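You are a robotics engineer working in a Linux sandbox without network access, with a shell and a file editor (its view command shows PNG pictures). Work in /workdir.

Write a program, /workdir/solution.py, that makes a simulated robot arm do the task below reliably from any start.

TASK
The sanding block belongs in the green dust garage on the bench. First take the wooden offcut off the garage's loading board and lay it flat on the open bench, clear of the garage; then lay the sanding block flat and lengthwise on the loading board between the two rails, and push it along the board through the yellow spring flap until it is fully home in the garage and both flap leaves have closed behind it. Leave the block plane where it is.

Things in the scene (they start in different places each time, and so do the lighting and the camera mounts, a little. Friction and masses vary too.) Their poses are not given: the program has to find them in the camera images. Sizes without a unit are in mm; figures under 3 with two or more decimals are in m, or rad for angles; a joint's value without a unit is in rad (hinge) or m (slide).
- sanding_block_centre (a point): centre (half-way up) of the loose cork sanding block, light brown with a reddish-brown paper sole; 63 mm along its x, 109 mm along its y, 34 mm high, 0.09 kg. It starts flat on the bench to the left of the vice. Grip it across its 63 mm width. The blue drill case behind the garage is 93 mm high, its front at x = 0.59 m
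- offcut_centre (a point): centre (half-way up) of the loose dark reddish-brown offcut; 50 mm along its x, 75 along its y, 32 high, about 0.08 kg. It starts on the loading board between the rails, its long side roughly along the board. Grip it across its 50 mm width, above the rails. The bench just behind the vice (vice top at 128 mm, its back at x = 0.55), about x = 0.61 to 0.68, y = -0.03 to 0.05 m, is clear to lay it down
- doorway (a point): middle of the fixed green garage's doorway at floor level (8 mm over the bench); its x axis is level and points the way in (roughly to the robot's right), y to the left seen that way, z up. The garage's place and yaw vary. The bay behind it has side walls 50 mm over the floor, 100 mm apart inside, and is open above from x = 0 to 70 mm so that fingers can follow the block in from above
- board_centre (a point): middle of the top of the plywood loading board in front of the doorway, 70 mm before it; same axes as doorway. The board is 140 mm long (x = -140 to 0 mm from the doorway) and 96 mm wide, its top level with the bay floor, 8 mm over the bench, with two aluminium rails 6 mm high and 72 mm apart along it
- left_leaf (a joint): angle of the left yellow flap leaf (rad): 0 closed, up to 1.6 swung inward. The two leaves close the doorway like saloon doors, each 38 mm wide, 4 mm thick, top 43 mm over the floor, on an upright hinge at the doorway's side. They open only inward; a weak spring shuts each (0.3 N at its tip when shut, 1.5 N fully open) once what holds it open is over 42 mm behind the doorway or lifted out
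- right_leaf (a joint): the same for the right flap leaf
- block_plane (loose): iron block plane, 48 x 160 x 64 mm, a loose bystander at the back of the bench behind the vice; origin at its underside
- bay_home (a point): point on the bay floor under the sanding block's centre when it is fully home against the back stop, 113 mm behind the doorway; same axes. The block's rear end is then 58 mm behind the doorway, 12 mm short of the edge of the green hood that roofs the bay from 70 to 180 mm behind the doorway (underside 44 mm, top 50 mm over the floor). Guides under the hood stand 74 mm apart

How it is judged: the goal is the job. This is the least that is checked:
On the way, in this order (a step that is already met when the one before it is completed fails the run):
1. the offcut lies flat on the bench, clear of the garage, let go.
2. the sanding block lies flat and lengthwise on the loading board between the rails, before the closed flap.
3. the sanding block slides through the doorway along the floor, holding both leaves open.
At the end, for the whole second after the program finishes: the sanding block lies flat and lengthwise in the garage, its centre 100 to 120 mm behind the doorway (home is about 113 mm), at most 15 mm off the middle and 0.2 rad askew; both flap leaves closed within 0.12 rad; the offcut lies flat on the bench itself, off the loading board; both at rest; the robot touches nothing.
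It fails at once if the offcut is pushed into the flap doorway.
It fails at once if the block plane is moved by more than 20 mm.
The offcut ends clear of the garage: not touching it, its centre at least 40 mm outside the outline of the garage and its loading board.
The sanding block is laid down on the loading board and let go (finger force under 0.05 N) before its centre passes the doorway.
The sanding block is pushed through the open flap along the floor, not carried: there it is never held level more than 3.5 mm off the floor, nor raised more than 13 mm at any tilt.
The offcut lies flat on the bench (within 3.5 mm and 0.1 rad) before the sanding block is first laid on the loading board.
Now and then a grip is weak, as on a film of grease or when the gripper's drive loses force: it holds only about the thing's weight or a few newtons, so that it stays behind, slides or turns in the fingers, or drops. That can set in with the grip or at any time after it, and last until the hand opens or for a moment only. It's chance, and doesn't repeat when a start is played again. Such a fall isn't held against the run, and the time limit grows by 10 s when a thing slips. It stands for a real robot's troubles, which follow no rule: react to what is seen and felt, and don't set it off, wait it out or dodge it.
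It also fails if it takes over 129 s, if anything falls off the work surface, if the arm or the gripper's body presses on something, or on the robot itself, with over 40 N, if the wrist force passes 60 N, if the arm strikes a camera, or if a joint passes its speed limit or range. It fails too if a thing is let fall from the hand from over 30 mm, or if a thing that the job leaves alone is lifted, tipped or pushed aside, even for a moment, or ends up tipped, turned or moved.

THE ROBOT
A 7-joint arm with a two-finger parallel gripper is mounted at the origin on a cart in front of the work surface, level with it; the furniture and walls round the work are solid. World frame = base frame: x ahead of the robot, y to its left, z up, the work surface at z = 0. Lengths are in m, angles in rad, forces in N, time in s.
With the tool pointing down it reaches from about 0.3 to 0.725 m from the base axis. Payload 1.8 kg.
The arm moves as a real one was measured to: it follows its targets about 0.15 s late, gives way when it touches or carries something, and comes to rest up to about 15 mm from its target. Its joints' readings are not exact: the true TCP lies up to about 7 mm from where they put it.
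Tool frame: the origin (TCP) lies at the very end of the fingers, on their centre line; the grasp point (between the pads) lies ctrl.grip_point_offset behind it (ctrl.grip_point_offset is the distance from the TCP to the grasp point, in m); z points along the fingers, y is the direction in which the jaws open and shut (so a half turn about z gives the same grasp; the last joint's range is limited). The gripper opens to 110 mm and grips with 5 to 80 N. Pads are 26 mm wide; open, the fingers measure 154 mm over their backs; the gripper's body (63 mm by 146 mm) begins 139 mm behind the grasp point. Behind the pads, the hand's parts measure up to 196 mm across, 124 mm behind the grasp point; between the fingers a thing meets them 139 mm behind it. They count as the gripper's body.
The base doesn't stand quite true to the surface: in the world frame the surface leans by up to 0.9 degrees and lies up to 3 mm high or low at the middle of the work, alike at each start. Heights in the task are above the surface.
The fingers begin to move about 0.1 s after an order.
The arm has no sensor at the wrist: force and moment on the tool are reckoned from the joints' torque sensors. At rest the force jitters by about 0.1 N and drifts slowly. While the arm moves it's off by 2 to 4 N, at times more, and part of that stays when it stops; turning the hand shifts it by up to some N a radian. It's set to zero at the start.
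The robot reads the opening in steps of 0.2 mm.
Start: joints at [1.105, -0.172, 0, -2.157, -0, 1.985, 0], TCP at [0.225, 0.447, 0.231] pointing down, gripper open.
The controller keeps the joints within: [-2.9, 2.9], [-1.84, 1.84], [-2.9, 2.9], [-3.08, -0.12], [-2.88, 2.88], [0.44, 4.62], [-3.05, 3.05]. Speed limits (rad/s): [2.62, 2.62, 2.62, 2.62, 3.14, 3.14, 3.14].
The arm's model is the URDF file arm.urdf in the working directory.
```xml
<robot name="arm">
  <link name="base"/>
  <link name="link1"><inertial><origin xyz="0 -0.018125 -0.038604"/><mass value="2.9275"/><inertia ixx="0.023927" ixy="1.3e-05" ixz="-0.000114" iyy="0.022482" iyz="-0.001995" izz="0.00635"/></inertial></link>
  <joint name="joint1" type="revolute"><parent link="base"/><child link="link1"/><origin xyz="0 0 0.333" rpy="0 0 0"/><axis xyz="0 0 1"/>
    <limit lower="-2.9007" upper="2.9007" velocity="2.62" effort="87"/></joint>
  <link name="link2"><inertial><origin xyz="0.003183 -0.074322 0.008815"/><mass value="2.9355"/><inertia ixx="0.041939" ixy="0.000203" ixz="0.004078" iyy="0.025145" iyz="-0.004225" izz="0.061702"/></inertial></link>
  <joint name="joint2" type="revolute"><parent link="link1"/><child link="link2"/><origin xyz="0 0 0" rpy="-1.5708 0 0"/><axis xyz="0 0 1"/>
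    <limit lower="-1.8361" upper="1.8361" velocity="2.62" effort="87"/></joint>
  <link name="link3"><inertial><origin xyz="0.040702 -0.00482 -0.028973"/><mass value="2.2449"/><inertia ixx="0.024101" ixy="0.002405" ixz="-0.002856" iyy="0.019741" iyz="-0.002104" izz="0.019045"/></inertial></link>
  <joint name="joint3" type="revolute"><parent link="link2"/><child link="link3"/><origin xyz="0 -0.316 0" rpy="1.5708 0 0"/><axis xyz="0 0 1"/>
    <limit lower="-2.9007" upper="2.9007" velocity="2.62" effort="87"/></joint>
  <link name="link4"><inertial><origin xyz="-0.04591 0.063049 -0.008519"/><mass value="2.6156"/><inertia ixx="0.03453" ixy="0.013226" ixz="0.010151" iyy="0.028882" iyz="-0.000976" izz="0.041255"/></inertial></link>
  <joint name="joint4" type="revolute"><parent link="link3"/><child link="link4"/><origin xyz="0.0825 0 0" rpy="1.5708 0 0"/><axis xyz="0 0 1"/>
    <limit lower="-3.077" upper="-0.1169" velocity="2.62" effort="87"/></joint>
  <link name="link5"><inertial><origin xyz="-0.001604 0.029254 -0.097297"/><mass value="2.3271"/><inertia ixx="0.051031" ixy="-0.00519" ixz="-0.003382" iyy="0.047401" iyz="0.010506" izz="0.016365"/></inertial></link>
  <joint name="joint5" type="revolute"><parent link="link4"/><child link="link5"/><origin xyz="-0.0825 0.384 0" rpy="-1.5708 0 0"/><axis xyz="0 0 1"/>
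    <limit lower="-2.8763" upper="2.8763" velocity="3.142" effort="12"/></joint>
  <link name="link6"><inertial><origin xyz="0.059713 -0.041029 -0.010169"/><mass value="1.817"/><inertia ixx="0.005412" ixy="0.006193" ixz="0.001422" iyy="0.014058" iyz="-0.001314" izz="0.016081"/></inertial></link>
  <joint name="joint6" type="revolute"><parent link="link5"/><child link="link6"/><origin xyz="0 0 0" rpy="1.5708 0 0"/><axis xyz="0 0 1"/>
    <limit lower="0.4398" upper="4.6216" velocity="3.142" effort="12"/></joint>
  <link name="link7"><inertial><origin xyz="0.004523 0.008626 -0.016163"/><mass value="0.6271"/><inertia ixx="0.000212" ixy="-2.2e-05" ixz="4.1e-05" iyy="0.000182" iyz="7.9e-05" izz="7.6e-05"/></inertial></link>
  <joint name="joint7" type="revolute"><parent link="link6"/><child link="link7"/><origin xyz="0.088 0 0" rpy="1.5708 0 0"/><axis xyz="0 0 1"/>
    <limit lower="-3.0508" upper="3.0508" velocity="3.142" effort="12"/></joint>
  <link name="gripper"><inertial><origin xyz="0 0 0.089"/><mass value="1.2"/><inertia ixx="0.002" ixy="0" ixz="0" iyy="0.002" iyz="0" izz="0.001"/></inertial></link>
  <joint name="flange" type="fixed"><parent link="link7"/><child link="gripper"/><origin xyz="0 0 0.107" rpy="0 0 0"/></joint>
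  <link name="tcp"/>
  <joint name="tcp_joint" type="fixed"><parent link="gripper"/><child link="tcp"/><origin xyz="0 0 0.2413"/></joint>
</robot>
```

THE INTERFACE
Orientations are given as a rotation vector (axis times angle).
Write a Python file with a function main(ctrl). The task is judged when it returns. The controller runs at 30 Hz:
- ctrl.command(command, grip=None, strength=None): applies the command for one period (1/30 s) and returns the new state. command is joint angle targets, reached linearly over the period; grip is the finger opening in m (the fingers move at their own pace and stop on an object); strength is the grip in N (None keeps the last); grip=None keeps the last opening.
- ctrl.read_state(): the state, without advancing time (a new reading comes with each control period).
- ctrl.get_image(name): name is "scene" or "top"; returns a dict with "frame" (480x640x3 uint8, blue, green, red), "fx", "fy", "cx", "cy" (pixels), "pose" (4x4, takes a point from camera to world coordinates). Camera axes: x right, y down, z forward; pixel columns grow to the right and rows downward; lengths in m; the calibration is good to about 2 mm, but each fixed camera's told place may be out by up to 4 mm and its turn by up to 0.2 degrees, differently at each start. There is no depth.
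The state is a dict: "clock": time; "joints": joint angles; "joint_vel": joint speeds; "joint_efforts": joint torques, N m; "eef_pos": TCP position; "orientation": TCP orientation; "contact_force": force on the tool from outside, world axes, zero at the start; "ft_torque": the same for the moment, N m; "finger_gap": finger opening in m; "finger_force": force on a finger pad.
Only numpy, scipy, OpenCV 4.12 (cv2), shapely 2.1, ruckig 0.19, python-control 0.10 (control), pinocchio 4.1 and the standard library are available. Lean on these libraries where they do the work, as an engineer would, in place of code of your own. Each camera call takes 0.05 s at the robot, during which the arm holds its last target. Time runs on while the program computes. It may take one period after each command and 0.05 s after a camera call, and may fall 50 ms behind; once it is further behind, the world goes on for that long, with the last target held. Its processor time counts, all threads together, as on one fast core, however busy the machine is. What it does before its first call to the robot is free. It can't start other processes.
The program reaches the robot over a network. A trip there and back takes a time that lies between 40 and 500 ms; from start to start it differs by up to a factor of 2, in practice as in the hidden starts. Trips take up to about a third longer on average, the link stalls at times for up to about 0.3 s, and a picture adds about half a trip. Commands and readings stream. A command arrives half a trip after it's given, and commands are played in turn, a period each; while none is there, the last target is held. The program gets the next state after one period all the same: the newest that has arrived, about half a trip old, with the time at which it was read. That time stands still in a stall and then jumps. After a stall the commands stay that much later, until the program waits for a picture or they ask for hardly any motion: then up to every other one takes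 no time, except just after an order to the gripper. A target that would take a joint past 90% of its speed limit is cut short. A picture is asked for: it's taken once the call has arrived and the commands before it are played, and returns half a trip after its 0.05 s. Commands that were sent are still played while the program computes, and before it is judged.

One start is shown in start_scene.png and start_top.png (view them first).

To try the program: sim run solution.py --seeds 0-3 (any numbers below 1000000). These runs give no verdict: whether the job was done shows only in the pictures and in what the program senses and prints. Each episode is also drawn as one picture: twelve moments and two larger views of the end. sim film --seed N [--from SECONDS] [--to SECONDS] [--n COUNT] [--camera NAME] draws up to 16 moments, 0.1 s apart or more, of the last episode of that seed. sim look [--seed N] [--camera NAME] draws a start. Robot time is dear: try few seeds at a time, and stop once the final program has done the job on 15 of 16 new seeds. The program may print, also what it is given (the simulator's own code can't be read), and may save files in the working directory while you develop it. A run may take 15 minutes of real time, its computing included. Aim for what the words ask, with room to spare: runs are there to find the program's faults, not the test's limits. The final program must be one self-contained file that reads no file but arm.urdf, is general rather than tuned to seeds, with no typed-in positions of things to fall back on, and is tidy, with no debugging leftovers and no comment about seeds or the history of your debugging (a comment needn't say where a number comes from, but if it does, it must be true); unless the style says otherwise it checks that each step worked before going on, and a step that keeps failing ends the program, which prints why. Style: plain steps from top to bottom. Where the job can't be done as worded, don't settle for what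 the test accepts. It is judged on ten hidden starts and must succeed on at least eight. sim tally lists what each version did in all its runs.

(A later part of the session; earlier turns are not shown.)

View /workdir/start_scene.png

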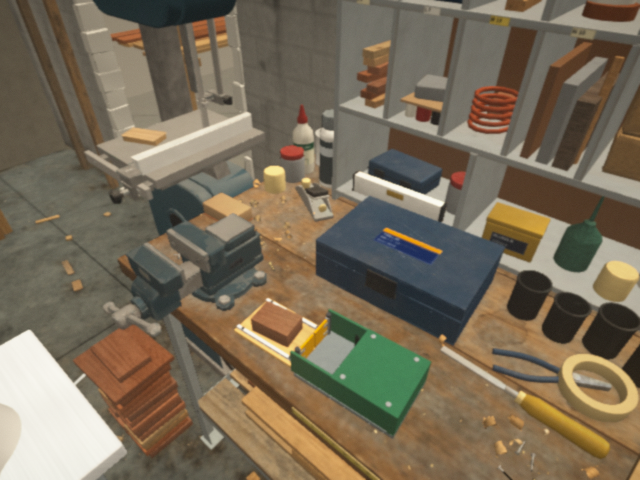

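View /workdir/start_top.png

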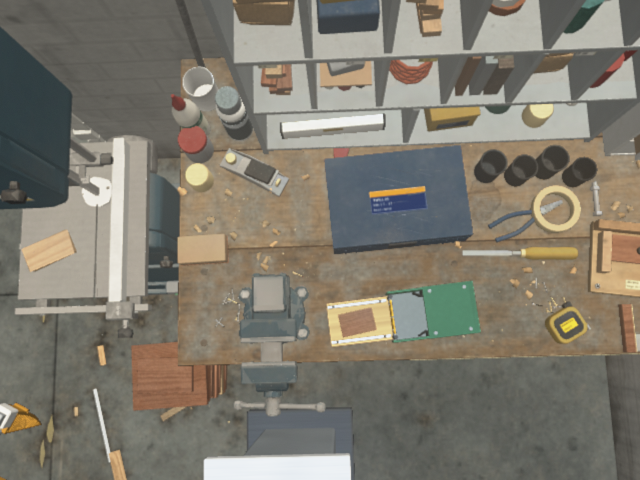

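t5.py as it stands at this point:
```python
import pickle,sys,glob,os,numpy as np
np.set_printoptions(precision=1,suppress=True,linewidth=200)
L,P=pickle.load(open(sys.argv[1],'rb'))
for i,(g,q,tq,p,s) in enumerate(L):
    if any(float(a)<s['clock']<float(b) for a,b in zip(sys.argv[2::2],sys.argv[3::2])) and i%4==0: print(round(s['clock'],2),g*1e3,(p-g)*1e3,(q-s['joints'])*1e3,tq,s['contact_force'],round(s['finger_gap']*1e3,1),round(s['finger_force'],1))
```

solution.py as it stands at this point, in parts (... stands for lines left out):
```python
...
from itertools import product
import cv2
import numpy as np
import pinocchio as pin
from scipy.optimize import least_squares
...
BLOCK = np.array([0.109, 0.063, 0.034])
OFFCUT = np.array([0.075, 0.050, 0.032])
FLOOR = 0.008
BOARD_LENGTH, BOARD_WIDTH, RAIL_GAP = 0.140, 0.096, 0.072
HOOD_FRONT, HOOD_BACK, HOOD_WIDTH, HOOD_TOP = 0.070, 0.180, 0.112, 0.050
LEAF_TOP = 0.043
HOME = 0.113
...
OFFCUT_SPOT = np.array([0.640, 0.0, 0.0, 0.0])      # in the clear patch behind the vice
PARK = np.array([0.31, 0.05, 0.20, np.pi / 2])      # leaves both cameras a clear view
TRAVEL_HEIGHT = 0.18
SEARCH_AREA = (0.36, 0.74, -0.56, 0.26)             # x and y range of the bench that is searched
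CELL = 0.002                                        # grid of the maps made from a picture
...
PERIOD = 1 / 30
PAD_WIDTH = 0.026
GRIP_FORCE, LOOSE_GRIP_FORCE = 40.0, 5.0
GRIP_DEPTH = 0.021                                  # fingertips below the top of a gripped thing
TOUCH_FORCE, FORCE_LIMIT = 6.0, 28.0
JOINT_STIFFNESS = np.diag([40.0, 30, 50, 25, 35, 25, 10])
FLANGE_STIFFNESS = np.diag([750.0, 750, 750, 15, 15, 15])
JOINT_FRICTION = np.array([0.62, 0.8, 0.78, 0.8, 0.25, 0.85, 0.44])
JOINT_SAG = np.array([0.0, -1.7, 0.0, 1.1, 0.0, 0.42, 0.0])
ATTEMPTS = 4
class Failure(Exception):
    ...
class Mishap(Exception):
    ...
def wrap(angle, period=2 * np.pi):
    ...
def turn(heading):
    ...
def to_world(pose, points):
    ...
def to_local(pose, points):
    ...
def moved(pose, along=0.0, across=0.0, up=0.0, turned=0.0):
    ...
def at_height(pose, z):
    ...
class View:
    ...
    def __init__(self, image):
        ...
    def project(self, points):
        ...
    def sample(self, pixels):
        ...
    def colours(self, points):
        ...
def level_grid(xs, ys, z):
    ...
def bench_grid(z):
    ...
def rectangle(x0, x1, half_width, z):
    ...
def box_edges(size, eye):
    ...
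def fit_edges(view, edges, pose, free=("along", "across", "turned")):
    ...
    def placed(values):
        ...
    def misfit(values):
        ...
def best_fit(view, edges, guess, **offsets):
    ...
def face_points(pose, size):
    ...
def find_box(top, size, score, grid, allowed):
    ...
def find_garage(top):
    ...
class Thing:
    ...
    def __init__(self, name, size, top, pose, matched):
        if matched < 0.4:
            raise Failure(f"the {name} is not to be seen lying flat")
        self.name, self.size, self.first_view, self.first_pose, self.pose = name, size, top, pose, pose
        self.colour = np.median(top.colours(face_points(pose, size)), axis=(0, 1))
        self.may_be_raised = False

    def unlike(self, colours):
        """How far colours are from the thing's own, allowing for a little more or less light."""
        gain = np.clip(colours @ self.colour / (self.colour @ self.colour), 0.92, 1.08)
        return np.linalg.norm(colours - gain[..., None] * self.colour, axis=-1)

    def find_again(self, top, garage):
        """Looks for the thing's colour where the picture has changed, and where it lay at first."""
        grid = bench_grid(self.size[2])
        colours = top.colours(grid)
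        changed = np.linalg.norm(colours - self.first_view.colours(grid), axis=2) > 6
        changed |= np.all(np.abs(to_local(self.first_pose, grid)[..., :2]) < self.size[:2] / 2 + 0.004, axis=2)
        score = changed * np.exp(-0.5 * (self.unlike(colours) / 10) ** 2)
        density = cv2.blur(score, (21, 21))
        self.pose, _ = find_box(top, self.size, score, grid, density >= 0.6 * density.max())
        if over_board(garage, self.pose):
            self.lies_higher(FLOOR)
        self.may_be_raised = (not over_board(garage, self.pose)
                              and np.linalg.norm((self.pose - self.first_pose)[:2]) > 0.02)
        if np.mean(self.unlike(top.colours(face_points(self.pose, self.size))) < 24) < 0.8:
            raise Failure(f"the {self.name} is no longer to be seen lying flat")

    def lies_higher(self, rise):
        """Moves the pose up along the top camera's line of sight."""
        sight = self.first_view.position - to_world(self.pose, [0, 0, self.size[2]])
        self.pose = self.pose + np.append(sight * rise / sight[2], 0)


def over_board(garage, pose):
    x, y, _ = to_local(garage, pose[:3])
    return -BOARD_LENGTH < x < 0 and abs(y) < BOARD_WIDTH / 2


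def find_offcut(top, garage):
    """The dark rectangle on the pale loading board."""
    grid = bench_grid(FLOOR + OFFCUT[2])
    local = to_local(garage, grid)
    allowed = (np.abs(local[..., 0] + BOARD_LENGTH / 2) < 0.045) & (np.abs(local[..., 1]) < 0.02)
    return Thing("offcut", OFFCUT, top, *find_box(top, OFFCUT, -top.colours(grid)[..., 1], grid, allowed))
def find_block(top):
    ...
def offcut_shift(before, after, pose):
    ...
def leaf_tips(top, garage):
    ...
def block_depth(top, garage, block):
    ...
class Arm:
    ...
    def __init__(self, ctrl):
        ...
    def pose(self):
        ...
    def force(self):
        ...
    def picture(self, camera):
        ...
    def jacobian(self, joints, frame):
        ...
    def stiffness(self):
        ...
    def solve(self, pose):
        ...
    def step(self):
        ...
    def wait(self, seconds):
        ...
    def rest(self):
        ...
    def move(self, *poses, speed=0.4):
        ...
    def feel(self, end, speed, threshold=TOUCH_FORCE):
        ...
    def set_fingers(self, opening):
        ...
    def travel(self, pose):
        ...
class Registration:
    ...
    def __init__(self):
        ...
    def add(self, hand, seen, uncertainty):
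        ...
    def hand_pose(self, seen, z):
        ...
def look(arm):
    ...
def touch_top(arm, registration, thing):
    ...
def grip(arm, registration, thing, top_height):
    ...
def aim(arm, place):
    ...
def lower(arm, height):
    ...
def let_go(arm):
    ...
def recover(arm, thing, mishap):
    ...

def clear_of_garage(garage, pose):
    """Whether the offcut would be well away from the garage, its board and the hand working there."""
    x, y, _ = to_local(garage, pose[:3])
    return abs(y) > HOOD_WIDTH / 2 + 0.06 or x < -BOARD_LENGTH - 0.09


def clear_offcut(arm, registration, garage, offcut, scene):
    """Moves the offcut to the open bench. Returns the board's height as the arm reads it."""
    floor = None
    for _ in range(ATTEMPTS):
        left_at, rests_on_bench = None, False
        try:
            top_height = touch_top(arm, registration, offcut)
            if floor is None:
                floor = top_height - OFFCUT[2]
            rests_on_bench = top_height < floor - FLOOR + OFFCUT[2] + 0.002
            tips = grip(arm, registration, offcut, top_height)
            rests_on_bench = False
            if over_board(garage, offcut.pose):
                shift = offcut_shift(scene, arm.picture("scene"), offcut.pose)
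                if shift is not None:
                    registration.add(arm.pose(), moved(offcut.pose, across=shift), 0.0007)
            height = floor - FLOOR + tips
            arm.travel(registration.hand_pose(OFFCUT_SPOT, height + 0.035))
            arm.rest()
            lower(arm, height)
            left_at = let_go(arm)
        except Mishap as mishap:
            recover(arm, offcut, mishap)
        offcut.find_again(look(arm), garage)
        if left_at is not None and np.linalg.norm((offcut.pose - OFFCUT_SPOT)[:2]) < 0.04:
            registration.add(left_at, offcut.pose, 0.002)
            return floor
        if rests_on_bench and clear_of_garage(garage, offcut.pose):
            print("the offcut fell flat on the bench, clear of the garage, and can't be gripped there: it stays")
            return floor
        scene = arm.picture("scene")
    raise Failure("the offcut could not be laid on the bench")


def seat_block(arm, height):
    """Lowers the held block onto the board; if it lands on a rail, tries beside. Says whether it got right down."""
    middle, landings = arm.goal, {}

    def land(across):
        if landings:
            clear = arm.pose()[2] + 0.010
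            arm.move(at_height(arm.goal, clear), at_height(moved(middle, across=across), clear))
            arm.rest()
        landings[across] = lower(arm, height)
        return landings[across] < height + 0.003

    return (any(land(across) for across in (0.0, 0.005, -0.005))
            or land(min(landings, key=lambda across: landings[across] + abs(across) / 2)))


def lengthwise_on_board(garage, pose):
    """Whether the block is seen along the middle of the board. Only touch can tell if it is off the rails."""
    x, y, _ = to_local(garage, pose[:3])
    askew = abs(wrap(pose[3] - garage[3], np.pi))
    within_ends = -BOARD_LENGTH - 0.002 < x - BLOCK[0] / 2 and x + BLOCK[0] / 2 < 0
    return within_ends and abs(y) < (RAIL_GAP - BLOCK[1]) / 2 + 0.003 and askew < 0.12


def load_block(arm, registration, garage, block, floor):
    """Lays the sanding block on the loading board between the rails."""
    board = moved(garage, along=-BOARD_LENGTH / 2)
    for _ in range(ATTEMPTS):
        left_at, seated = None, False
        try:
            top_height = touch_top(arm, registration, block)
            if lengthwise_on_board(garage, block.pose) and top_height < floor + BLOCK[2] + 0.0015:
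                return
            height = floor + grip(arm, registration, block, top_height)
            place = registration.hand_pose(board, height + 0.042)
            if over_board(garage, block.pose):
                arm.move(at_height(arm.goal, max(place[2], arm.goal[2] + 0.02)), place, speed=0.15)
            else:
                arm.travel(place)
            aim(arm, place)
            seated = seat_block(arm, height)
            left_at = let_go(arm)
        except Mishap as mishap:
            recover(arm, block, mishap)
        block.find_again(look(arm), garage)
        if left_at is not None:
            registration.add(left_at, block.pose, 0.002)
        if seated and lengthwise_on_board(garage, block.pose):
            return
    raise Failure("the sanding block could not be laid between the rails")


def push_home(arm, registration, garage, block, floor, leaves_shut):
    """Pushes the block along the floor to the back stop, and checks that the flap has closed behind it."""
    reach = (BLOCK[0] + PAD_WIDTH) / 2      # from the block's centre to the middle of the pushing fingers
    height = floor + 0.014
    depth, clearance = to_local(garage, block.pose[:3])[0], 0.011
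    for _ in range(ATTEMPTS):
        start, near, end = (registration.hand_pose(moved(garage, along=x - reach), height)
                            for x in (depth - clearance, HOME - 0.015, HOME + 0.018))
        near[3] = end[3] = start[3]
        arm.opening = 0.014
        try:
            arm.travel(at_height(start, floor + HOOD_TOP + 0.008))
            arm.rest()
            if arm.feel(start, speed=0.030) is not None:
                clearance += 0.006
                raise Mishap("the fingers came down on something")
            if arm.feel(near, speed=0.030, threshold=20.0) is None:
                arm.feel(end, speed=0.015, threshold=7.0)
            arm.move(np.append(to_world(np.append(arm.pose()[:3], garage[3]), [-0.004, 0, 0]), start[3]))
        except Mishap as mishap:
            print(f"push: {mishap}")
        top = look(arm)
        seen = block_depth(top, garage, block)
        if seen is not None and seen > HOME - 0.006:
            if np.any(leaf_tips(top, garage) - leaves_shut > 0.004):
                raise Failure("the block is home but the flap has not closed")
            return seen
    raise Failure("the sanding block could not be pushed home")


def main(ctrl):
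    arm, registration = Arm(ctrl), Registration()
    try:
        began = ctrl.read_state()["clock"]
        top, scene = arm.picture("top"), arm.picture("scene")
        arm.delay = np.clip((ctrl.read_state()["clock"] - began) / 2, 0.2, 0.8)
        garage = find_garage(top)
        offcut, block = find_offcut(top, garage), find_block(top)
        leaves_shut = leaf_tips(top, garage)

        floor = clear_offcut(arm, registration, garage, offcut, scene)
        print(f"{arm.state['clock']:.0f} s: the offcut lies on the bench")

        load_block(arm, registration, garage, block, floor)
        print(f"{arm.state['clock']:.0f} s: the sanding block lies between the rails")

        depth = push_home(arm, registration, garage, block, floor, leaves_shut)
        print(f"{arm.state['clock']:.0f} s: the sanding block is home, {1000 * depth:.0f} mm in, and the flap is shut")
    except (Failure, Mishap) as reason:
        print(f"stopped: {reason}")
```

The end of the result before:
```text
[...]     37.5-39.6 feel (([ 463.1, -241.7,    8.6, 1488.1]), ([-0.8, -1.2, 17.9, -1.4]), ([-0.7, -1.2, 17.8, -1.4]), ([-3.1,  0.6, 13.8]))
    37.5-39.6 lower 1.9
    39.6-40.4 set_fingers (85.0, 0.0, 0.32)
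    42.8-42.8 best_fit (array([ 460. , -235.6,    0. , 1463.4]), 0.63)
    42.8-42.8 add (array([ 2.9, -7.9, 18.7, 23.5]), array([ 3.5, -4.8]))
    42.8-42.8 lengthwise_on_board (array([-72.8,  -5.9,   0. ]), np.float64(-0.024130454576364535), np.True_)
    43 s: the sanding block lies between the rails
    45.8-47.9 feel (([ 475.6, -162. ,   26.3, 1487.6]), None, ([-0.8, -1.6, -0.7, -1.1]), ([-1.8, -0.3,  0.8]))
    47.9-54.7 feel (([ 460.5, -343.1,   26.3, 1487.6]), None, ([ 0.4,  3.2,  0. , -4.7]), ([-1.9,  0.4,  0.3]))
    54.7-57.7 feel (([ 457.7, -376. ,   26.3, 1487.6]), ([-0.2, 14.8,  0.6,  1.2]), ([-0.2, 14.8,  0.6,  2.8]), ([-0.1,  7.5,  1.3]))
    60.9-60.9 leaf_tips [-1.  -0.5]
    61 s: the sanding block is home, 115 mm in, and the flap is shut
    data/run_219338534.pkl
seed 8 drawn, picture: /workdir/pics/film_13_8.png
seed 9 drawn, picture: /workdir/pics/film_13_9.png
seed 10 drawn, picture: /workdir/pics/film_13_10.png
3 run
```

```bash
cd /workdir; python3 - <<'E'
import pickle,cv2,numpy as np
t=[]
for f,k in (('219291216',-1),('219338101',-2),('219338534',-2)):
    L,P=pickle.load(open(f'data/run_{f}.pkl','rb'));p=[p for p in P if p[0]=='top'][k]
    t.append(cv2.resize(p[2]['frame'].astype('u1')[220:380,270:470],None,fx=3,fy=3,interpolation=cv2.INTER_CUBIC))
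cv2.imwrite('o.png',np.hstack(t))
E
sim film --seed 8 --from 34 --to 36.5 --n 12
```

View /workdir/o.png

```text
picture: /workdir/pics/part_0_8.png
```

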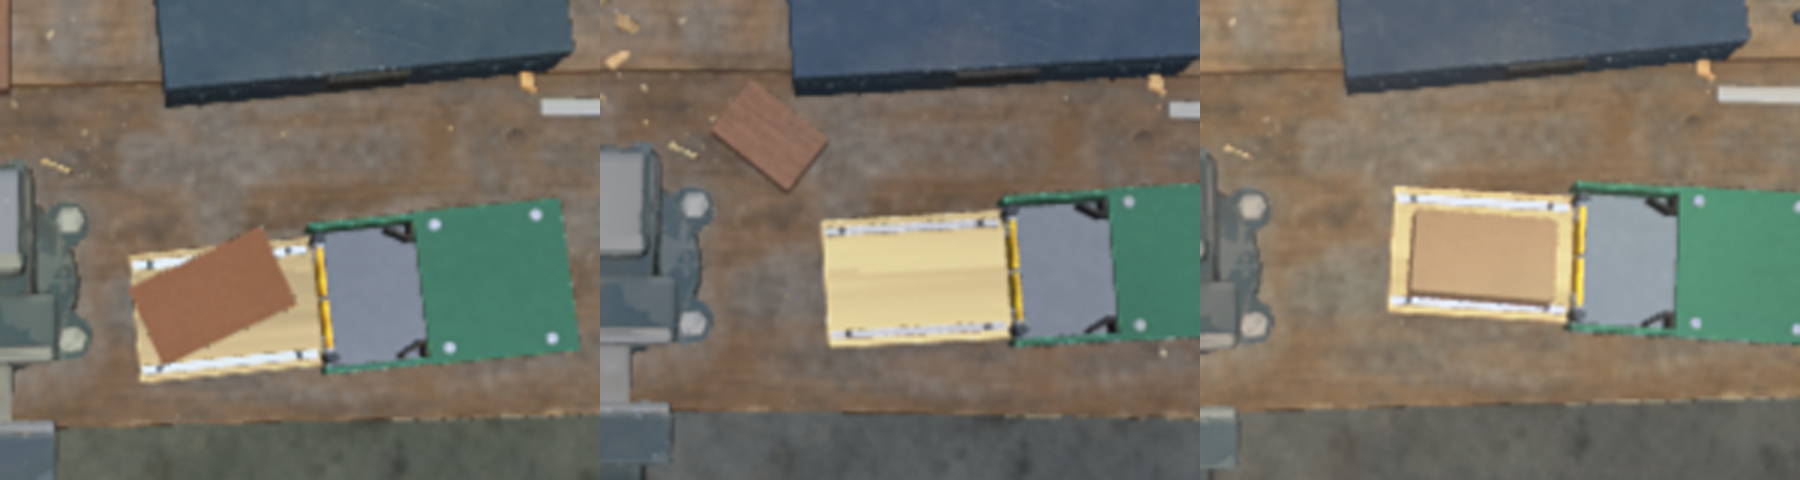

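```bash
cd /workdir; sed -i 's/i%4==0/i%2==0/' t5.py; python3 t5.py data/run_219338534.pkl 38.2 40.5 | awk -F'[][]' '{print $1,$2,"|",$4,"|",$10,$11}'; python3 - <<'E'
import pickle,numpy as np
np.set_printoptions(precision=2,suppress=True)
for f,a,b in(('219338534',38.2,39.7),('218562423',38.2,39.7)):
  L,P=pickle.load(open(f'data/run_{f}.pkl','rb'));print(f)
  for l in L[::2]:
    if a<l[4]['clock']<b: print(round(l[3][2]*1e3,1),l[4]['contact_force'],l[4]['ft_torque'],round(l[4]['finger_gap']*1e3,1))
E
sim film --seed 10 --from 39 --to 50 --n 6 --camera scene
```

```text
38.21   463.1 -241.7   33.3 1488.1 | -1.6 -0.7  8.2 -1.8 | -1.3 -0.9 -0.8  61.7 18.8
38.27   463.1 -241.7   31.8 1488.1 | -1.6 -0.7  8.3 -1.7 | -1.3 -0.7 -1.6  61.7 18.8
38.33   463.1 -241.7   30.4 1488.1 | -1.5 -0.8  8.4 -1.7 | -2.4 -0.6 -1.   61.7 18.8
38.42   463.1 -241.7   28.9 1488.1 | -1.4 -0.9  8.3 -1.7 | -1.3 -1.1 -1.   61.7 18.8
38.47   463.1 -241.7   27.5 1488.1 | -1.4 -0.9  8.8 -1.7 | -1.5 -0.9 -1.1  61.7 18.8
38.54   463.1 -241.7   26.  1488.1 | -1.4 -0.9  8.7 -1.7 | -1.9 -1.1 -1.   61.7 18.8
38.6   463.1 -241.7   24.6 1488.1 | -1.4 -0.9  8.9 -1.7 | -1.8 -1.3 -1.3  61.7 18.8
38.67   463.1 -241.7   23.1 1488.1 | -1.5 -0.8  8.7 -1.7 | -1.6 -1.6 -1.3  61.7 18.8
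38.75   463.1 -241.7   21.7 1488.1 | -1.3 -0.9  8.7 -1.7 | -0.8 -2.1 -0.2  61.7 18.8
38.82   463.1 -241.7   20.2 1488.1 | -1.1 -1.1  9.4 -1.6 | -0.3 -1.7  0.3  61.7 18.8
38.88   463.1 -241.7   18.7 1488.1 | -0.9 -1.1 10.4 -1.6 | -0.2 -1.2  1.7  61.7 18.8
38.94   463.1 -241.7   17.3 1488.1 | -0.8 -1.2 11.4 -1.5 | -0.4 -1.2  1.7  61.9 18.8
39.01   463.1 -241.7   15.8 1488.1 | -0.8 -1.2 12.1 -1.5 | -0.2 -1.1  2.1  61.9 18.8
39.06   463.1 -241.7   14.4 1488.1 | -0.9 -1.2 12.7 -1.5 | -1.2 -0.7  2.7  61.9 18.8
39.14   463.1 -241.7   13.7 1488.1 | -0.7 -1.2 12.8 -1.4 | -2.3 -0.3 10.   60.9 40.1
39.22   463.1 -241.7   14.3 1488.1 | -0.7 -1.2 12.2 -1.4 | -2.8 -0.  10.2  60.9 40.1
39.28   463.1 -241.7   15.9 1488.1 | -0.7 -1.2 10.6 -1.4 | -2.9 -0.3 10.3  60.9 40.1
39.34   463.1 -241.7   18.4 1488.1 | -0.7 -1.2  8.1 -1.4 | -3.   0.1 11.6  60.9 40.1
39.38   463.1 -241.7   21.  1488.1 | -0.7 -1.2  5.4 -1.4 | -2.9  0.3 12.3  60.9 40.1
39.46   463.1 -241.7   23.1 1488.1 | -0.7 -1.2  3.2 -1.4 | -3.1  0.7 13.9  60.9 40.1
39.54   463.1 -241.7   24.2 1488.1 | -0.7 -1.2  2.1 -1.4 | -3.1  0.6 14.   60.9 40.1
39.62   463.1 -241.7   24.4 1488.1 | -0.7 -1.2  1.9 -1.4 | -3.1  0.6 13.8  60.9 40.1
39.67   463.1 -241.7   24.4 1488.1 | -0.7 -1.2  2.  -1.4 | -3.4  0.2 10.9  60.9 40.1
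39.74   463.1 -241.7   24.4 1488.1 | -0.7 -1.2  2.1 -1.4 | -3.3 -0.2  8.3  60.9 40.1
39.79   463.1 -241.7   24.4 1488.1 | -0.6 -1.2  2.2 -1.4 | -2.8  0.   6.   60.9 40.0
39.88   463.1 -241.7   24.4 1488.1 | -0.5 -1.3  2.3 -1.4 | -2.5 -0.1  4.   60.9 40.0
39.95   463.1 -241.7   24.4 1488.1 | -0.5 -1.3  2.3 -1.4 | -2.3 -0.1  3.4  61.5 22.1
39.99   463.1 -241.7   24.4 1488.1 | -0.5 -1.3  2.3 -1.4 | -2.5 -0.2 -0.2  70.0 0.0
40.06   463.1 -241.7   24.4 1488.1 | -0.6 -1.2  2.3 -1.3 | -2.1 -0.6 -0.1  81.3 0.0
40.15   463.1 -241.7   24.4 1488.1 | -0.5 -1.1  2.3 -1.2 | -1.4 -0.6 -0.2  84.4 0.0
40.22   463.1 -241.7   24.4 1488.1 | -0.5 -1.1  2.3 -1.2 | -1.5 -0.6 -0.1  84.8 0.0
40.27   463.1 -241.7   24.4 1488.1 | -0.5 -1.1  2.3 -1.2 | -1.3 -0.7 -0.1  85.0 0.0
40.31   463.1 -241.7   24.4 1488.1 | -0.5 -1.1  2.3 -1.2 | -1.3 -0.7 -0.3  85.0 0.0
40.37   463.1 -241.7   24.4 1488.1 | -0.5 -1.1  2.3 -1.2 | -1.3 -0.7 -0.3  85.0 0.0
40.42   463.1 -241.7   24.9 1488.1 | -0.5 -1.1  1.8 -1.2 | -1.3 -0.7 -0.3  85.0 0.0
219338534
41.5 [-1.28 -0.88 -0.8 ] [-0.   -0.06 -0.27] 61.7
40.1 [-1.33 -0.66 -1.6 ] [ 0.1   0.03 -0.27] 61.7
38.8 [-2.43 -0.58 -1.  ] [ 0.01 -0.16 -0.37] 61.7
37.2 [-1.32 -1.12 -0.99] [ 0.07 -0.08 -0.34] 61.7
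36.3 [-1.53 -0.88 -1.05] [ 0.08 -0.04 -0.33] 61.7
34.8 [-1.85 -1.13 -1.05] [ 0.07 -0.13 -0.37] 61.7
33.5 [-1.82 -1.33 -1.28] [ 0.15 -0.09 -0.41] 61.7
31.8 [-1.63 -1.55 -1.28] [ 0.15 -0.07 -0.41] 61.7
30.4 [-0.78 -2.13 -0.2 ] [ 0.29  0.21 -0.36] 61.7
29.6 [-0.25 -1.68  0.33] [ 0.31  0.29 -0.21] 61.7
29.1 [-0.24 -1.19  1.67] [ 0.2   0.26 -0.17] 61.7
28.7 [-0.4  -1.15  1.69] [ 0.21  0.32 -0.14] 61.9
27.9 [-0.2  -1.09  2.14] [ 0.14  0.28 -0.11] 61.9
27.1 [-1.19 -0.74  2.66] [ 0.02  0.07 -0.2 ] 61.9
26.5 [-2.31 -0.33 10.  ] [ 0.19  0.38 -0.34] 60.9
26.5 [-2.75 -0.04 10.19] [ 0.18  0.47 -0.34] 60.9
26.5 [-2.89 -0.29 10.3 ] [ 0.15  0.42 -0.34] 60.9
26.4 [-2.96  0.07 11.59] [ 0.17  0.47 -0.34] 60.9
26.4 [-2.88  0.34 12.33] [ 0.19  0.54 -0.27] 60.9
26.3 [-3.14  0.73 13.88] [ 0.24  0.64 -0.3 ] 60.9
26.3 [-3.12  0.61 13.99] [ 0.23  0.66 -0.28] 60.9
26.3 [-3.09  0.56 13.79] [ 0.21  0.67 -0.29] 60.9
26.4 [-3.39  0.19 10.86] [ 0.19  0.58 -0.35] 60.9
218562423
44.7 [ 0.27  0.14 -1.33] [-0.09  0.1   0.03] 61.3
43.0 [ 0.2  -0.29 -1.28] [-0.06  0.06 -0.02] 61.3
41.4 [-0.23  0.02 -1.1 ] [-0.09  0.02 -0.01] 61.3
39.8 [-0.71 -1.09 -0.81] [-0.06 -0.02 -0.08] 61.3
38.2 [-0.36 -1.47 -0.84] [-0.01 -0.01 -0.11] 61.3
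36.3 [ 0.03 -0.25 -0.91] [-0.08  0.01 -0.03] 61.3
35.3 [-0.18 -0.32 -0.73] [-0.09 -0.02 -0.02] 61.3
34.4 [-0.06  0.75 -0.92] [-0.12 -0.01  0.06] 61.3
32.3 [ 0.15  0.76 -0.39] [-0.13 -0.03  0.05] 61.3
30.7 [ 0.1   1.35 -0.38] [-0.15 -0.02  0.1 ] 61.3
29.7 [ 0.56  0.68 -0.23] [-0.13 -0.01  0.07] 61.3
29.1 [-0.21  0.93 -0.19] [-0.13 -0.03  0.07] 61.3
26.4 [ 0.18  0.36 -0.99] [-0.11  0.03  0.04] 61.3
25.3 [-1.48  1.16  9.06] [0.25 1.2  0.09] 61.3
25.4 [-1.06  0.78  3.32] [-0.05  0.73  0.03] 61.3
25.4 [-1.18  0.79  3.59] [0.04 0.64 0.04] 61.3
25.3 [-1.26  0.66  4.5 ] [0.07 0.68 0.02] 61.3
25.3 [-1.41  0.64  5.96] [0.14 0.79 0.01] 61.3
25.3 [-1.53  0.47  7.64] [ 0.2   0.89 -0.01] 61.3
25.2 [-1.77  0.69  8.96] [0.29 1.02 0.01] 61.3
25.2 [-1.68  0.85 10.2 ] [0.38 1.11 0.  ] 61.3
25.2 [-1.89  0.84 10.94] [ 0.4   1.17 -0.01] 61.3
25.1 [-1.97  0.89 11.54] [0.41 1.18 0.01] 61.3
picture: /workdir/pics/part_1_10.png
```

```bash
cd /workdir; python3 - <<'E'
s=open('solution.py').read()
def rep(a,b):
    global s
    assert s.count(a)==1,a
    s=s.replace(a,b)
def between(a,b,new):
    global s
    i=s.index(a);j=s.index(b,i);s=s[:i]+new+s[j:]
rep("self.name, self.size, self.first_view, self.first_pose, self.pose = name, size, top, pose, pose","self.name, self.size, self.last_view, self.pose = name, size, top, pose")
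between("    def find_again(","    def lies_higher(",'''    def find_again(self, top, garage):
        """Looks for the thing's colour where the picture has changed, and where it lay before."""
        grid = bench_grid(self.size[2])
        colours = top.colours(grid)
        change = np.linalg.norm(colours - self.last_view.colours(grid), axis=2)
        old_place = np.all(np.abs(to_local(self.pose, grid)[..., :2]) < self.size[:2] / 2 + 0.008, axis=2)

        def search():
            score = ((change > 6) | old_place) * np.exp(-0.5 * (self.unlike(colours) / 10) ** 2)
            density = cv2.blur(score, (21, 21))
            found, _ = find_box(top, self.size, score, grid, density >= 0.6 * density.max())
            return found if np.mean(self.unlike(top.colours(face_points(found, self.size))) < 24) > 0.8 else None

        pose = search()
        arrived = cv2.erode(((change > 15) & ~old_place).astype(np.uint8), np.ones((11, 11), np.uint8)) > 0
        if pose is None and arrived.any():
            print(f"the {self.name} shows another face: it has tumbled")
            self.colour = np.median(colours[arrived], axis=0)
            pose = search()
        if pose is None:
            raise Failure(f"the {self.name} is no longer to be seen lying flat")
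        elsewhere = np.linalg.norm((pose - self.pose)[:2]) > 0.02
        self.may_be_raised = (self.may_be_raised or elsewhere) and not over_board(garage, pose)
        self.pose, self.last_view = pose, top
        if over_board(garage, pose):
            self.lies_higher(FLOOR)

''')
rep("self.first_view.position","self.last_view.position")
between("    x, y, _ = to_local(garage, pose[:3])\n    return abs(y) > HOOD_WIDTH","\n\ndef clear_offcut",'''    x, y, _ = to_local(garage, pose[:3])
    return np.hypot(max(-BOARD_LENGTH - 0.035 - x, x - HOOD_BACK, 0), max(abs(y) - HOOD_WIDTH / 2, 0)) > 0.05
''')
rep("if it lands on a rail, tries beside. Says whether it got right down.","if it lands on a rail, tries to either side and keeps the lowest.")
between("        return landings[across] < height + 0.003","\n\ndef lengthwise",'''        return landings[across] < height + 0.0013

    if not any(land(across) for across in (0.0, 0.005, -0.005)):
        land(min(landings, key=lambda across: landings[across] + abs(across) / 5))
''')
rep('''    for _ in range(ATTEMPTS):
        left_at, seated = None, False
''','''    for attempt in range(ATTEMPTS + 1):
        left_at = None
''')
rep('''                return
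            height = floor +''','''                return
            if attempt == ATTEMPTS:
                break
            height = floor +''')
rep("seated = seat_block","seat_block")
rep('''        if seated and lengthwise_on_board(garage, block.pose):
            return
''','')
rep('''    """Lays the sanding block on the loading board between the rails."""''','''    """Lays the sanding block on the loading board, until sight and touch find it flat between the rails."""''')
rep('''        floor = clear_offcut(arm, registration, garage, offcut, scene)
''','''        floor = clear_offcut(arm, registration, garage, offcut, scene)
        block.last_view = offcut.last_view
''')
rep("        arm.opening = 0.014\n        try:\n            arm.travel(at_height(start, floor + HOOD_TOP + 0.008))\n",'''        hover = at_height(start, floor + HOOD_TOP + 0.008)
        try:
            if arm.goal[2] < hover[2]:
                arm.move(at_height(arm.goal, hover[2]), hover)
            else:
                arm.travel(hover)
            arm.opening = 0.014
''')
rep("HOME - 0.006","HOME - 0.007")
open('solution.py','w').write(s)
E
rm -f data/lock*; (cat solution.py dbg_tail.py; echo "PLANS=[{2:1.65}]"; cat drop_tail.py) > dbg.py; sim run dbg.py --seeds 8 | grep -v -e best_fit -e set_fingers
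(cat solution.py dbg_tail.py; echo "PLANS=[{'rail':.007},{'early':1,1:1.5}]"; cat drop_tail.py) > dbg.py;  sim run dbg.py --seeds 9-10 | grep -v -e best_fit -e set_fingers
```

```text
seed 8: ran (89.48 s, 1.09 s of it while the program computed)
  peaks (forces smoothed over 0.04 s; joint_speed as a share of its limit): {'wrist_N': 24.91, 'joint_speed': 0.65}
  printed:
    PLAN {2: 1.65}
    0.0-0.0 leaf_tips [-1.5 -1.5]
    5.6-7.6 feel (([ 435.1, -198.4,   18. , 1598.9]), ([-0.9, -0.6, 26.6, -1.4]), ([-0.9, -0.6, 26.1, -1.4]), ([-0.8,  2.4, 13.3]))
    9.2-11.0 feel (([ 435.1, -198.4,   23.6, 1598.9]), None, ([-0.8, -0.8, -0.5, -1.4]), ([3.2, 0.5, 0.1]))
    weak grip on the offcut: gripping again
    weak grip on the offcut: gripping again
    15.4-15.4 add (array([ 4.9, -0.8, 15.1, -1.3]), array([4.8, 0.1]))
    20.1-23.2 feel (([644.8,   0.1,  -0.9,   0. ]), ([ 1.6,  1.2, 13.5,  3.1]), ([ 1.7,  1.2, 13.2,  2.5]), ([-3.9,  6. , 12.9]))
    20.1-23.2 lower -2.5
    26.6-26.6 add (array([ 4.6, -0.7, 12.7, 16.4]), array([ 4.8, -0.6]))
    27 s: the offcut lies on the bench
    29.7-31.9 feel (([ 485. ,  152.4,   12. , 1356.6]), ([ 0.4,  0.8, 25.2,  3.7]), ([ 0.5,  0.8, 23.8,  3.5]), ([-1.5, -0.7, 14.6]))
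    31.9-31.9 lengthwise_on_board (array([-403. ,   69.6,   -8. ]), np.float64(-0.28685090163463656), np.False_)
    33.5-35.4 feel (([ 485. ,  152.4,   16.2, 1356.6]), None, ([ 0.4,  0.9, -0.4,  3.4]), ([1.8, 0.8, 0.2]))
    weak grip on the sanding block: gripping again
    DROP at [ 454.4  -75.5  180.  1550.5]
    40 s: sanding block: it slipped out of the fingers
    the sanding block shows another face: it has tumbled
    46.9-48.5 feel (([ 456. , -200.1,   20. , 2047.1]), ([-0.9, -0.1, 50.9, -0.1]), ([-0.5, -0.3, 48.9, -0.2]), ([-1.9,  4. , 22.9]))
    48.5-48.5 lengthwise_on_board (array([-55.6,  14.1,  28.9]), np.float64(0.4036415204419006), np.False_)
    50.0-51.9 feel (([ 454.8, -198.1,   49.9, 2047.1]), None, ([-1.1, -0.6, -0.8,  1.4]), ([ 3.7,  1.6, -0.2]))
    54.6-55.9 feel (([ 439.7, -184.8,   57.8, 1643.4]), None, ([-1. ,  0.1, -1.2,  3.1]), ([ 1.9,  0.3, -1.2]))
    56.4-57.6 feel (([ 440.7, -184.9,   48.8, 1640.3]), None, ([-1. , -0.2, -0.3,  2.9]), ([ 2.2, -0.4,  0. ]))
    53.7-57.6 aim [ -0.1  -0.3 -18.3  -0.2]
    57.6-58.9 feel (([ 440.7, -184.9,    8.8, 1640.3]), ([-0.5, -0.4, 38.8,  2.9]), ([-0.3, -2.7, 36.2, -1.4]), ([ 0. , -3.4, 13. ]))
    60.0-62.2 feel (([ 440.7, -184.9,    8.8, 1640.3]), ([-0.2, -1.1, 16.8,  2.1]), ([-0.2, -1.1, 14.9,  2.1]), ([ 0.9, -0.8,  9. ]))
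    57.6-62.2 lower 0.8
    65.2-65.2 add (array([ 3.4,  1.3, 15.5, 12.9]), array([ 4.7, -0.6]))
    68.6-70.8 feel (([ 441.9, -187.9,   20. , 1629.6]), ([-1. , -1.2, 26.2, -2. ]), ([-0.9, -1.2, 24.8, -1.8]), ([-0.1,  2.2, 14.8]))
    70.8-70.8 lengthwise_on_board (array([-66.7,   2.1,   0. ]), np.float64(-0.013854503258841966), np.True_)
    71 s: the sanding block lies between the rails
    72.4-74.7 feel (([ 434.1, -109.8,   26.6, 1643.4]), None, ([-0.1,  1.4, -0.4, -2. ]), ([ 2.6, -0.6,  0.3]))
    74.7-81.4 feel (([ 446.9, -285. ,   26.6, 1643.4]), None, ([-1.4,  1.9,  0.8, -0.6]), ([ 3.2,  3.3, -0. ]))
    81.4-84.5 feel (([ 449.3, -318. ,   26.6, 1643.4]), ([-2.9, 15.5,  0.8,  4.5]), ([-2.9, 15.5,  0.8,  4.3]), ([ 2.9, 11.9,  2.2]))
    87.5-87.5 leaf_tips [-1.5 -1.5]
    88 s: the sanding block is home, 114 mm in, and the flap is shut
    data/run_219627052.pkl
seed 8 drawn, picture: /workdir/pics/film_14_8.png
1 run
seed 9: ran (79.75 s, 1.19 s of it while the program computed)
  peaks (forces smoothed over 0.04 s; joint_speed as a share of its limit): {'wrist_N': 21.72, 'joint_speed': 0.66}
  printed:
    PLAN {'rail': 0.007}
    0.0-0.0 leaf_tips [-2.5 -1.5]
    6.1-8.2 feel (([ 458.4, -241.1,   18. , 1779.4]), ([-1.2, -0.8, 26.3, -1.3]), ([-1.2, -0.8, 25.8, -1.3]), ([-3.6,  2.6, 12.5]))
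    9.9-11.9 feel (([ 458.4, -241.1,   23.3, 1779.4]), None, ([-1.1, -1. , -0.8, -1.2]), ([-1.1, -0.3, -2.1]))
    12.8-12.8 add (array([-1.4, -1.1, 14.5, -1.2]), array([-1.6, -0.3]))
    17.9-21.0 feel (([638.4,  -0.3,  -1.5,   0. ]), ([ 1.6,  1.2, 15.9,  2.8]), ([ 1.6,  1.3, 15.5,  2.5]), ([-4.5, -1.2, 13.3]))
    17.9-21.0 lower -0.1
    24.6-24.6 add (array([ 4. , -4.3, 14.8, 32.1]), array([-0.8, -3.9]))
    25 s: the offcut lies on the bench
    27.9-30.2 feel (([ 469.6,  152.3,   12. , 1221.5]), ([ 0.4,  1.2, 25.8,  4.2]), ([ 0.7,  1.3, 24.4,  3.9]), ([-3.9, -1.7, 12.7]))
    30.2-30.2 lengthwise_on_board (array([-457.7,   40.8,   -8. ]), np.float64(-0.41710848144644963), np.False_)
    31.8-33.8 feel (([ 469.6,  152.3,   16.8, 1221.5]), None, ([ 0.4,  1.3, -0.3,  3.8]), ([ 0.1, -0.6, -0.9]))
    38.7-40.0 feel (([ 455.2, -237.3,   58. , 1638.6]), None, ([-1.3, -0.6, -1.3, -1.4]), ([-1.1,  0.2, -3. ]))
    40.5-41.9 feel (([ 449.6, -237.2,   49. , 1640. ]), None, ([-1.4, -0.8, -1.2, -1.8]), ([-0.9,  1.1, -2.4]))
    37.7-41.9 aim [ -0.1  -0.2 -19.2  -0.4]
    41.9-43.9 feel (([ 449.6, -237.2,    9. , 1640. ]), ([-1.6, -0.7, 22.2, -1.7]), ([-1.2, -0.8, 22. , -1.6]), ([-1.8,  1.5, 10. ]))
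    41.9-43.9 lower 6.2
    45.3-46.8 feel (([ 444.6, -237.5,    9. , 1640. ]), ([-1.7, -0.6, 22.2, -1.6]), ([-1.4, -0.7, 22.1, -1.6]), ([-2.8,  1.9, 11.3]))
    45.3-46.8 lower 6.2
    48.4-50.2 feel (([ 454.5, -236.8,    9. , 1640. ]), ([-1.4, -0.3, 16.1,  2.7]), ([-1.3, -0.4, 15.9,  2.3]), ([-2.9,  1.6, 12. ]))
    48.4-50.2 lower 0.1
    53.4-53.4 add (array([-0.5, -6.6, 17.3,  9.3]), array([-0.8, -3.9]))
    57.4-60.0 feel (([ 453.1, -234.5,   20. , 1632.9]), ([-0.9, -0.7, 25.9, -1.2]), ([-0.8, -0.7, 24.4, -1.1]), ([-3.8,  3.2, 15.8]))
    60.0-60.0 lengthwise_on_board (array([-72.9,  -2. ,   0. ]), np.float64(-0.005705228036816834), np.True_)
    60 s: the sanding block lies between the rails
    61.7-64.2 feel (([ 449.7, -156.1,   26.3, 1638.6]), None, ([-0. ,  1.1, -0.6, -2.1]), ([-1. , -1.3, -2.7]))
    64.2-71.1 feel (([ 462. , -337.5,   26.3, 1638.6]), None, ([-1.2,  1.9,  0.7, -1.5]), ([-0.4,  2.9, -1.8]))
    71.1-74.3 feel (([ 464.3, -370.5,   26.3, 1638.6]), None, ([-3.7, 14.9,  0.6,  4.1]), ([-0.8,  8.7, -1. ]))
    77.5-77.5 leaf_tips [-2.5 -1.5]
    77 s: the sanding block is home, 115 mm in, and the flap is shut
    data/run_219789633.pkl
seed 10: ran (91.52 s, 1.12 s of it while the program computed)
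  peaks (forces smoothed over 0.04 s; joint_speed as a share of its limit): {'wrist_N': 17.85, 'joint_speed': 0.66}
  printed:
    PLAN {'early': 1, 1: 1.5}
    0.0-0.0 leaf_tips [-1.  -0.5]
    5.3-7.3 feel (([ 462.7, -238.3,   18. , 1598.3]), ([-1.1, -0.9, 26.3, -1.3]), ([-1. , -0.9, 25.9, -1.2]), ([-2.9,  0.3, 12.1]))
    8.7-10.5 feel (([ 462.7, -238.3,   23.3, 1598.3]), None, ([-1. , -1.1, -0.8, -1.2]), ([-1.3,  0.5, -0.4]))
    11.1-11.1 add (array([ 3.5, -1.1, 14.5, -1.1]), array([3.5, 0.1]))
    DROP at [ 541.8 -134.   180.   899. ]
    14 s: offcut: it slipped out of the fingers
    20.5-26.6 feel (([575.6, -88.5,  10. , 822.8]), ([ 0.7, -0.9, 23.6,  2.9]), ([ 0.7, -0.9, 22.1,  2.7]), ([-3.1,  0.7, 16.8]))
    27.9-29.3 feel (([575.6, -88.5,  12.6, 822.8]), ([ 1. , -0.6, 28.5,  1.8]), ([ 1.9, -0.6, 24.1,  2. ]), ([-3.8,  0.4, 16.3]))
    29 s: offcut: a finger came down on something
    the offcut fell flat on the bench, clear of the garage, and can't be gripped there: it stays
    32 s: the offcut lies on the bench
    35.3-37.3 feel (([ 546. ,  161.5,   12. , 1427.6]), ([ 0.4,  0.9, 24.9,  3.7]), ([ 0.5,  1. , 24. ,  3.5]), ([-2.5, -1.2, 11.3]))
    37.3-37.3 lengthwise_on_board (array([-474.6,   43.7,   -8. ]), np.float64(-0.0600080419243092), np.False_)
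    38.8-40.4 feel (([ 546. ,  161.5,   15.9, 1427.6]), None, ([ 0.3,  1. , -0.8,  3.4]), ([-0.1, -0.7, -0.6]))
    44.9-46.0 feel (([ 468.8, -238.1,   57.6, 1487.6]), None, ([-1.2, -0.8, -1.2, -1.3]), ([-1.2, -0.6, -1.5]))
    46.5-47.5 feel (([ 470. , -237.4,   48.6, 1488.8]), None, ([-1.2, -0.9, -1.3, -0.4]), ([-1.6, -0.4, -0.5]))
    44.2-47.5 aim [  0.   -0.1 -19.3   0.9]
    47.5-49.7 feel (([ 470. , -237.4,   -1.4, 1488.8]), ([-1.4, -0.9, 25.9, -0.2]), ([-1.4, -0.9, 25.7, -0.2]), ([-3.1, -0.9, 12.1]))
    50.6-51.9 feel (([ 470. , -237.4,   -1.4, 1488.8]), ([-1. , -1. , 25.4, -0.2]), ([-0.8, -1.2, 22. , -0.1]), ([-2.6, -0.8,  9.7]))
    47.5-51.9 lower 9.4
    53.2-54.6 feel (([ 465. , -237. ,   -1.4, 1488.8]), ([-1.3, -0.9, 26.1, -1.6]), ([-0.6, -1. , 20.3, -0.1]), ([-0.9, -1.9,  5.9]))
    55.6-57.1 feel (([ 465. , -237. ,   -1.4, 1488.8]), ([-0.9, -0.8, 20. , -0.1]), ([-0.2, -1.1, 18.3,  0.3]), ([-1.5, -1.1,  9.5]))
    53.2-57.1 lower 4.0
    58.4-59.6 feel (([ 475. , -237.8,   -1.4, 1488.8]), ([-1.1, -0.7, 24.4,  2.9]), ([ 0.9, -1.7, 24.1,  2.9]), ([-2.1,  0.2,  7.8]))
    60.5-61.8 feel (([ 475. , -237.8,   -1.4, 1488.8]), ([ 0.1, -1.3, 23.3,  2.8]), ([-0.3, -1.1, 18.2,  2.9]), ([-3.1, -1.4,  8.6]))
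    58.4-61.8 lower 7.3
    63.0-64.4 feel (([ 465. , -237. ,   -1.4, 1488.8]), ([-0.2, -1.3, 18.1, -1.2]), ([-0.2, -1.2, 17.9, -1.2]), ([-1.7, -0.1, 10.4]))
    63.0-64.4 lower 2.1
    67.6-67.6 add (array([-0.3, -2.4, 10.2,  9.1]), array([3.1, 2.9]))
    70.9-73.1 feel (([ 469.7, -232.9,   20. , 1479.9]), ([-1. , -1.3, 25.9, -0.9]), ([-0.9, -1.2, 24.7, -0.8]), ([-2.9,  0.9, 15.3]))
    73.1-73.1 lengthwise_on_board (array([-72.6,   1.1,   0. ]), np.float64(-0.007651053384312156), np.True_)
    73 s: the sanding block lies between the rails
    74.7-76.8 feel (([ 475.1, -154.5,   26.3, 1487.6]), None, ([ 0.1,  1. , -0.7, -0.2]), ([-0.6,  0.1,  0.1]))
    76.8-83.6 feel (([ 460. , -335.5,   26.3, 1487.6]), None, ([-0.4,  0.3,  0.6, -2.1]), ([-1.3,  1.3,  0.5]))
    83.6-86.5 feel (([ 457.3, -368.4,   26.3, 1487.6]), None, ([-0.9,  7.5,  0.7,  3. ]), ([0.6, 5.2, 1.6]))
    89.7-89.7 leaf_tips [-1.  -0.5]
    90 s: the sanding block is home, 115 mm in, and the flap is shut
    data/run_219816296.pkl
seed 9 drawn, picture: /workdir/pics/film_16_9.png
seed 10 drawn, picture: /workdir/pics/film_16_10.png
2 run
```

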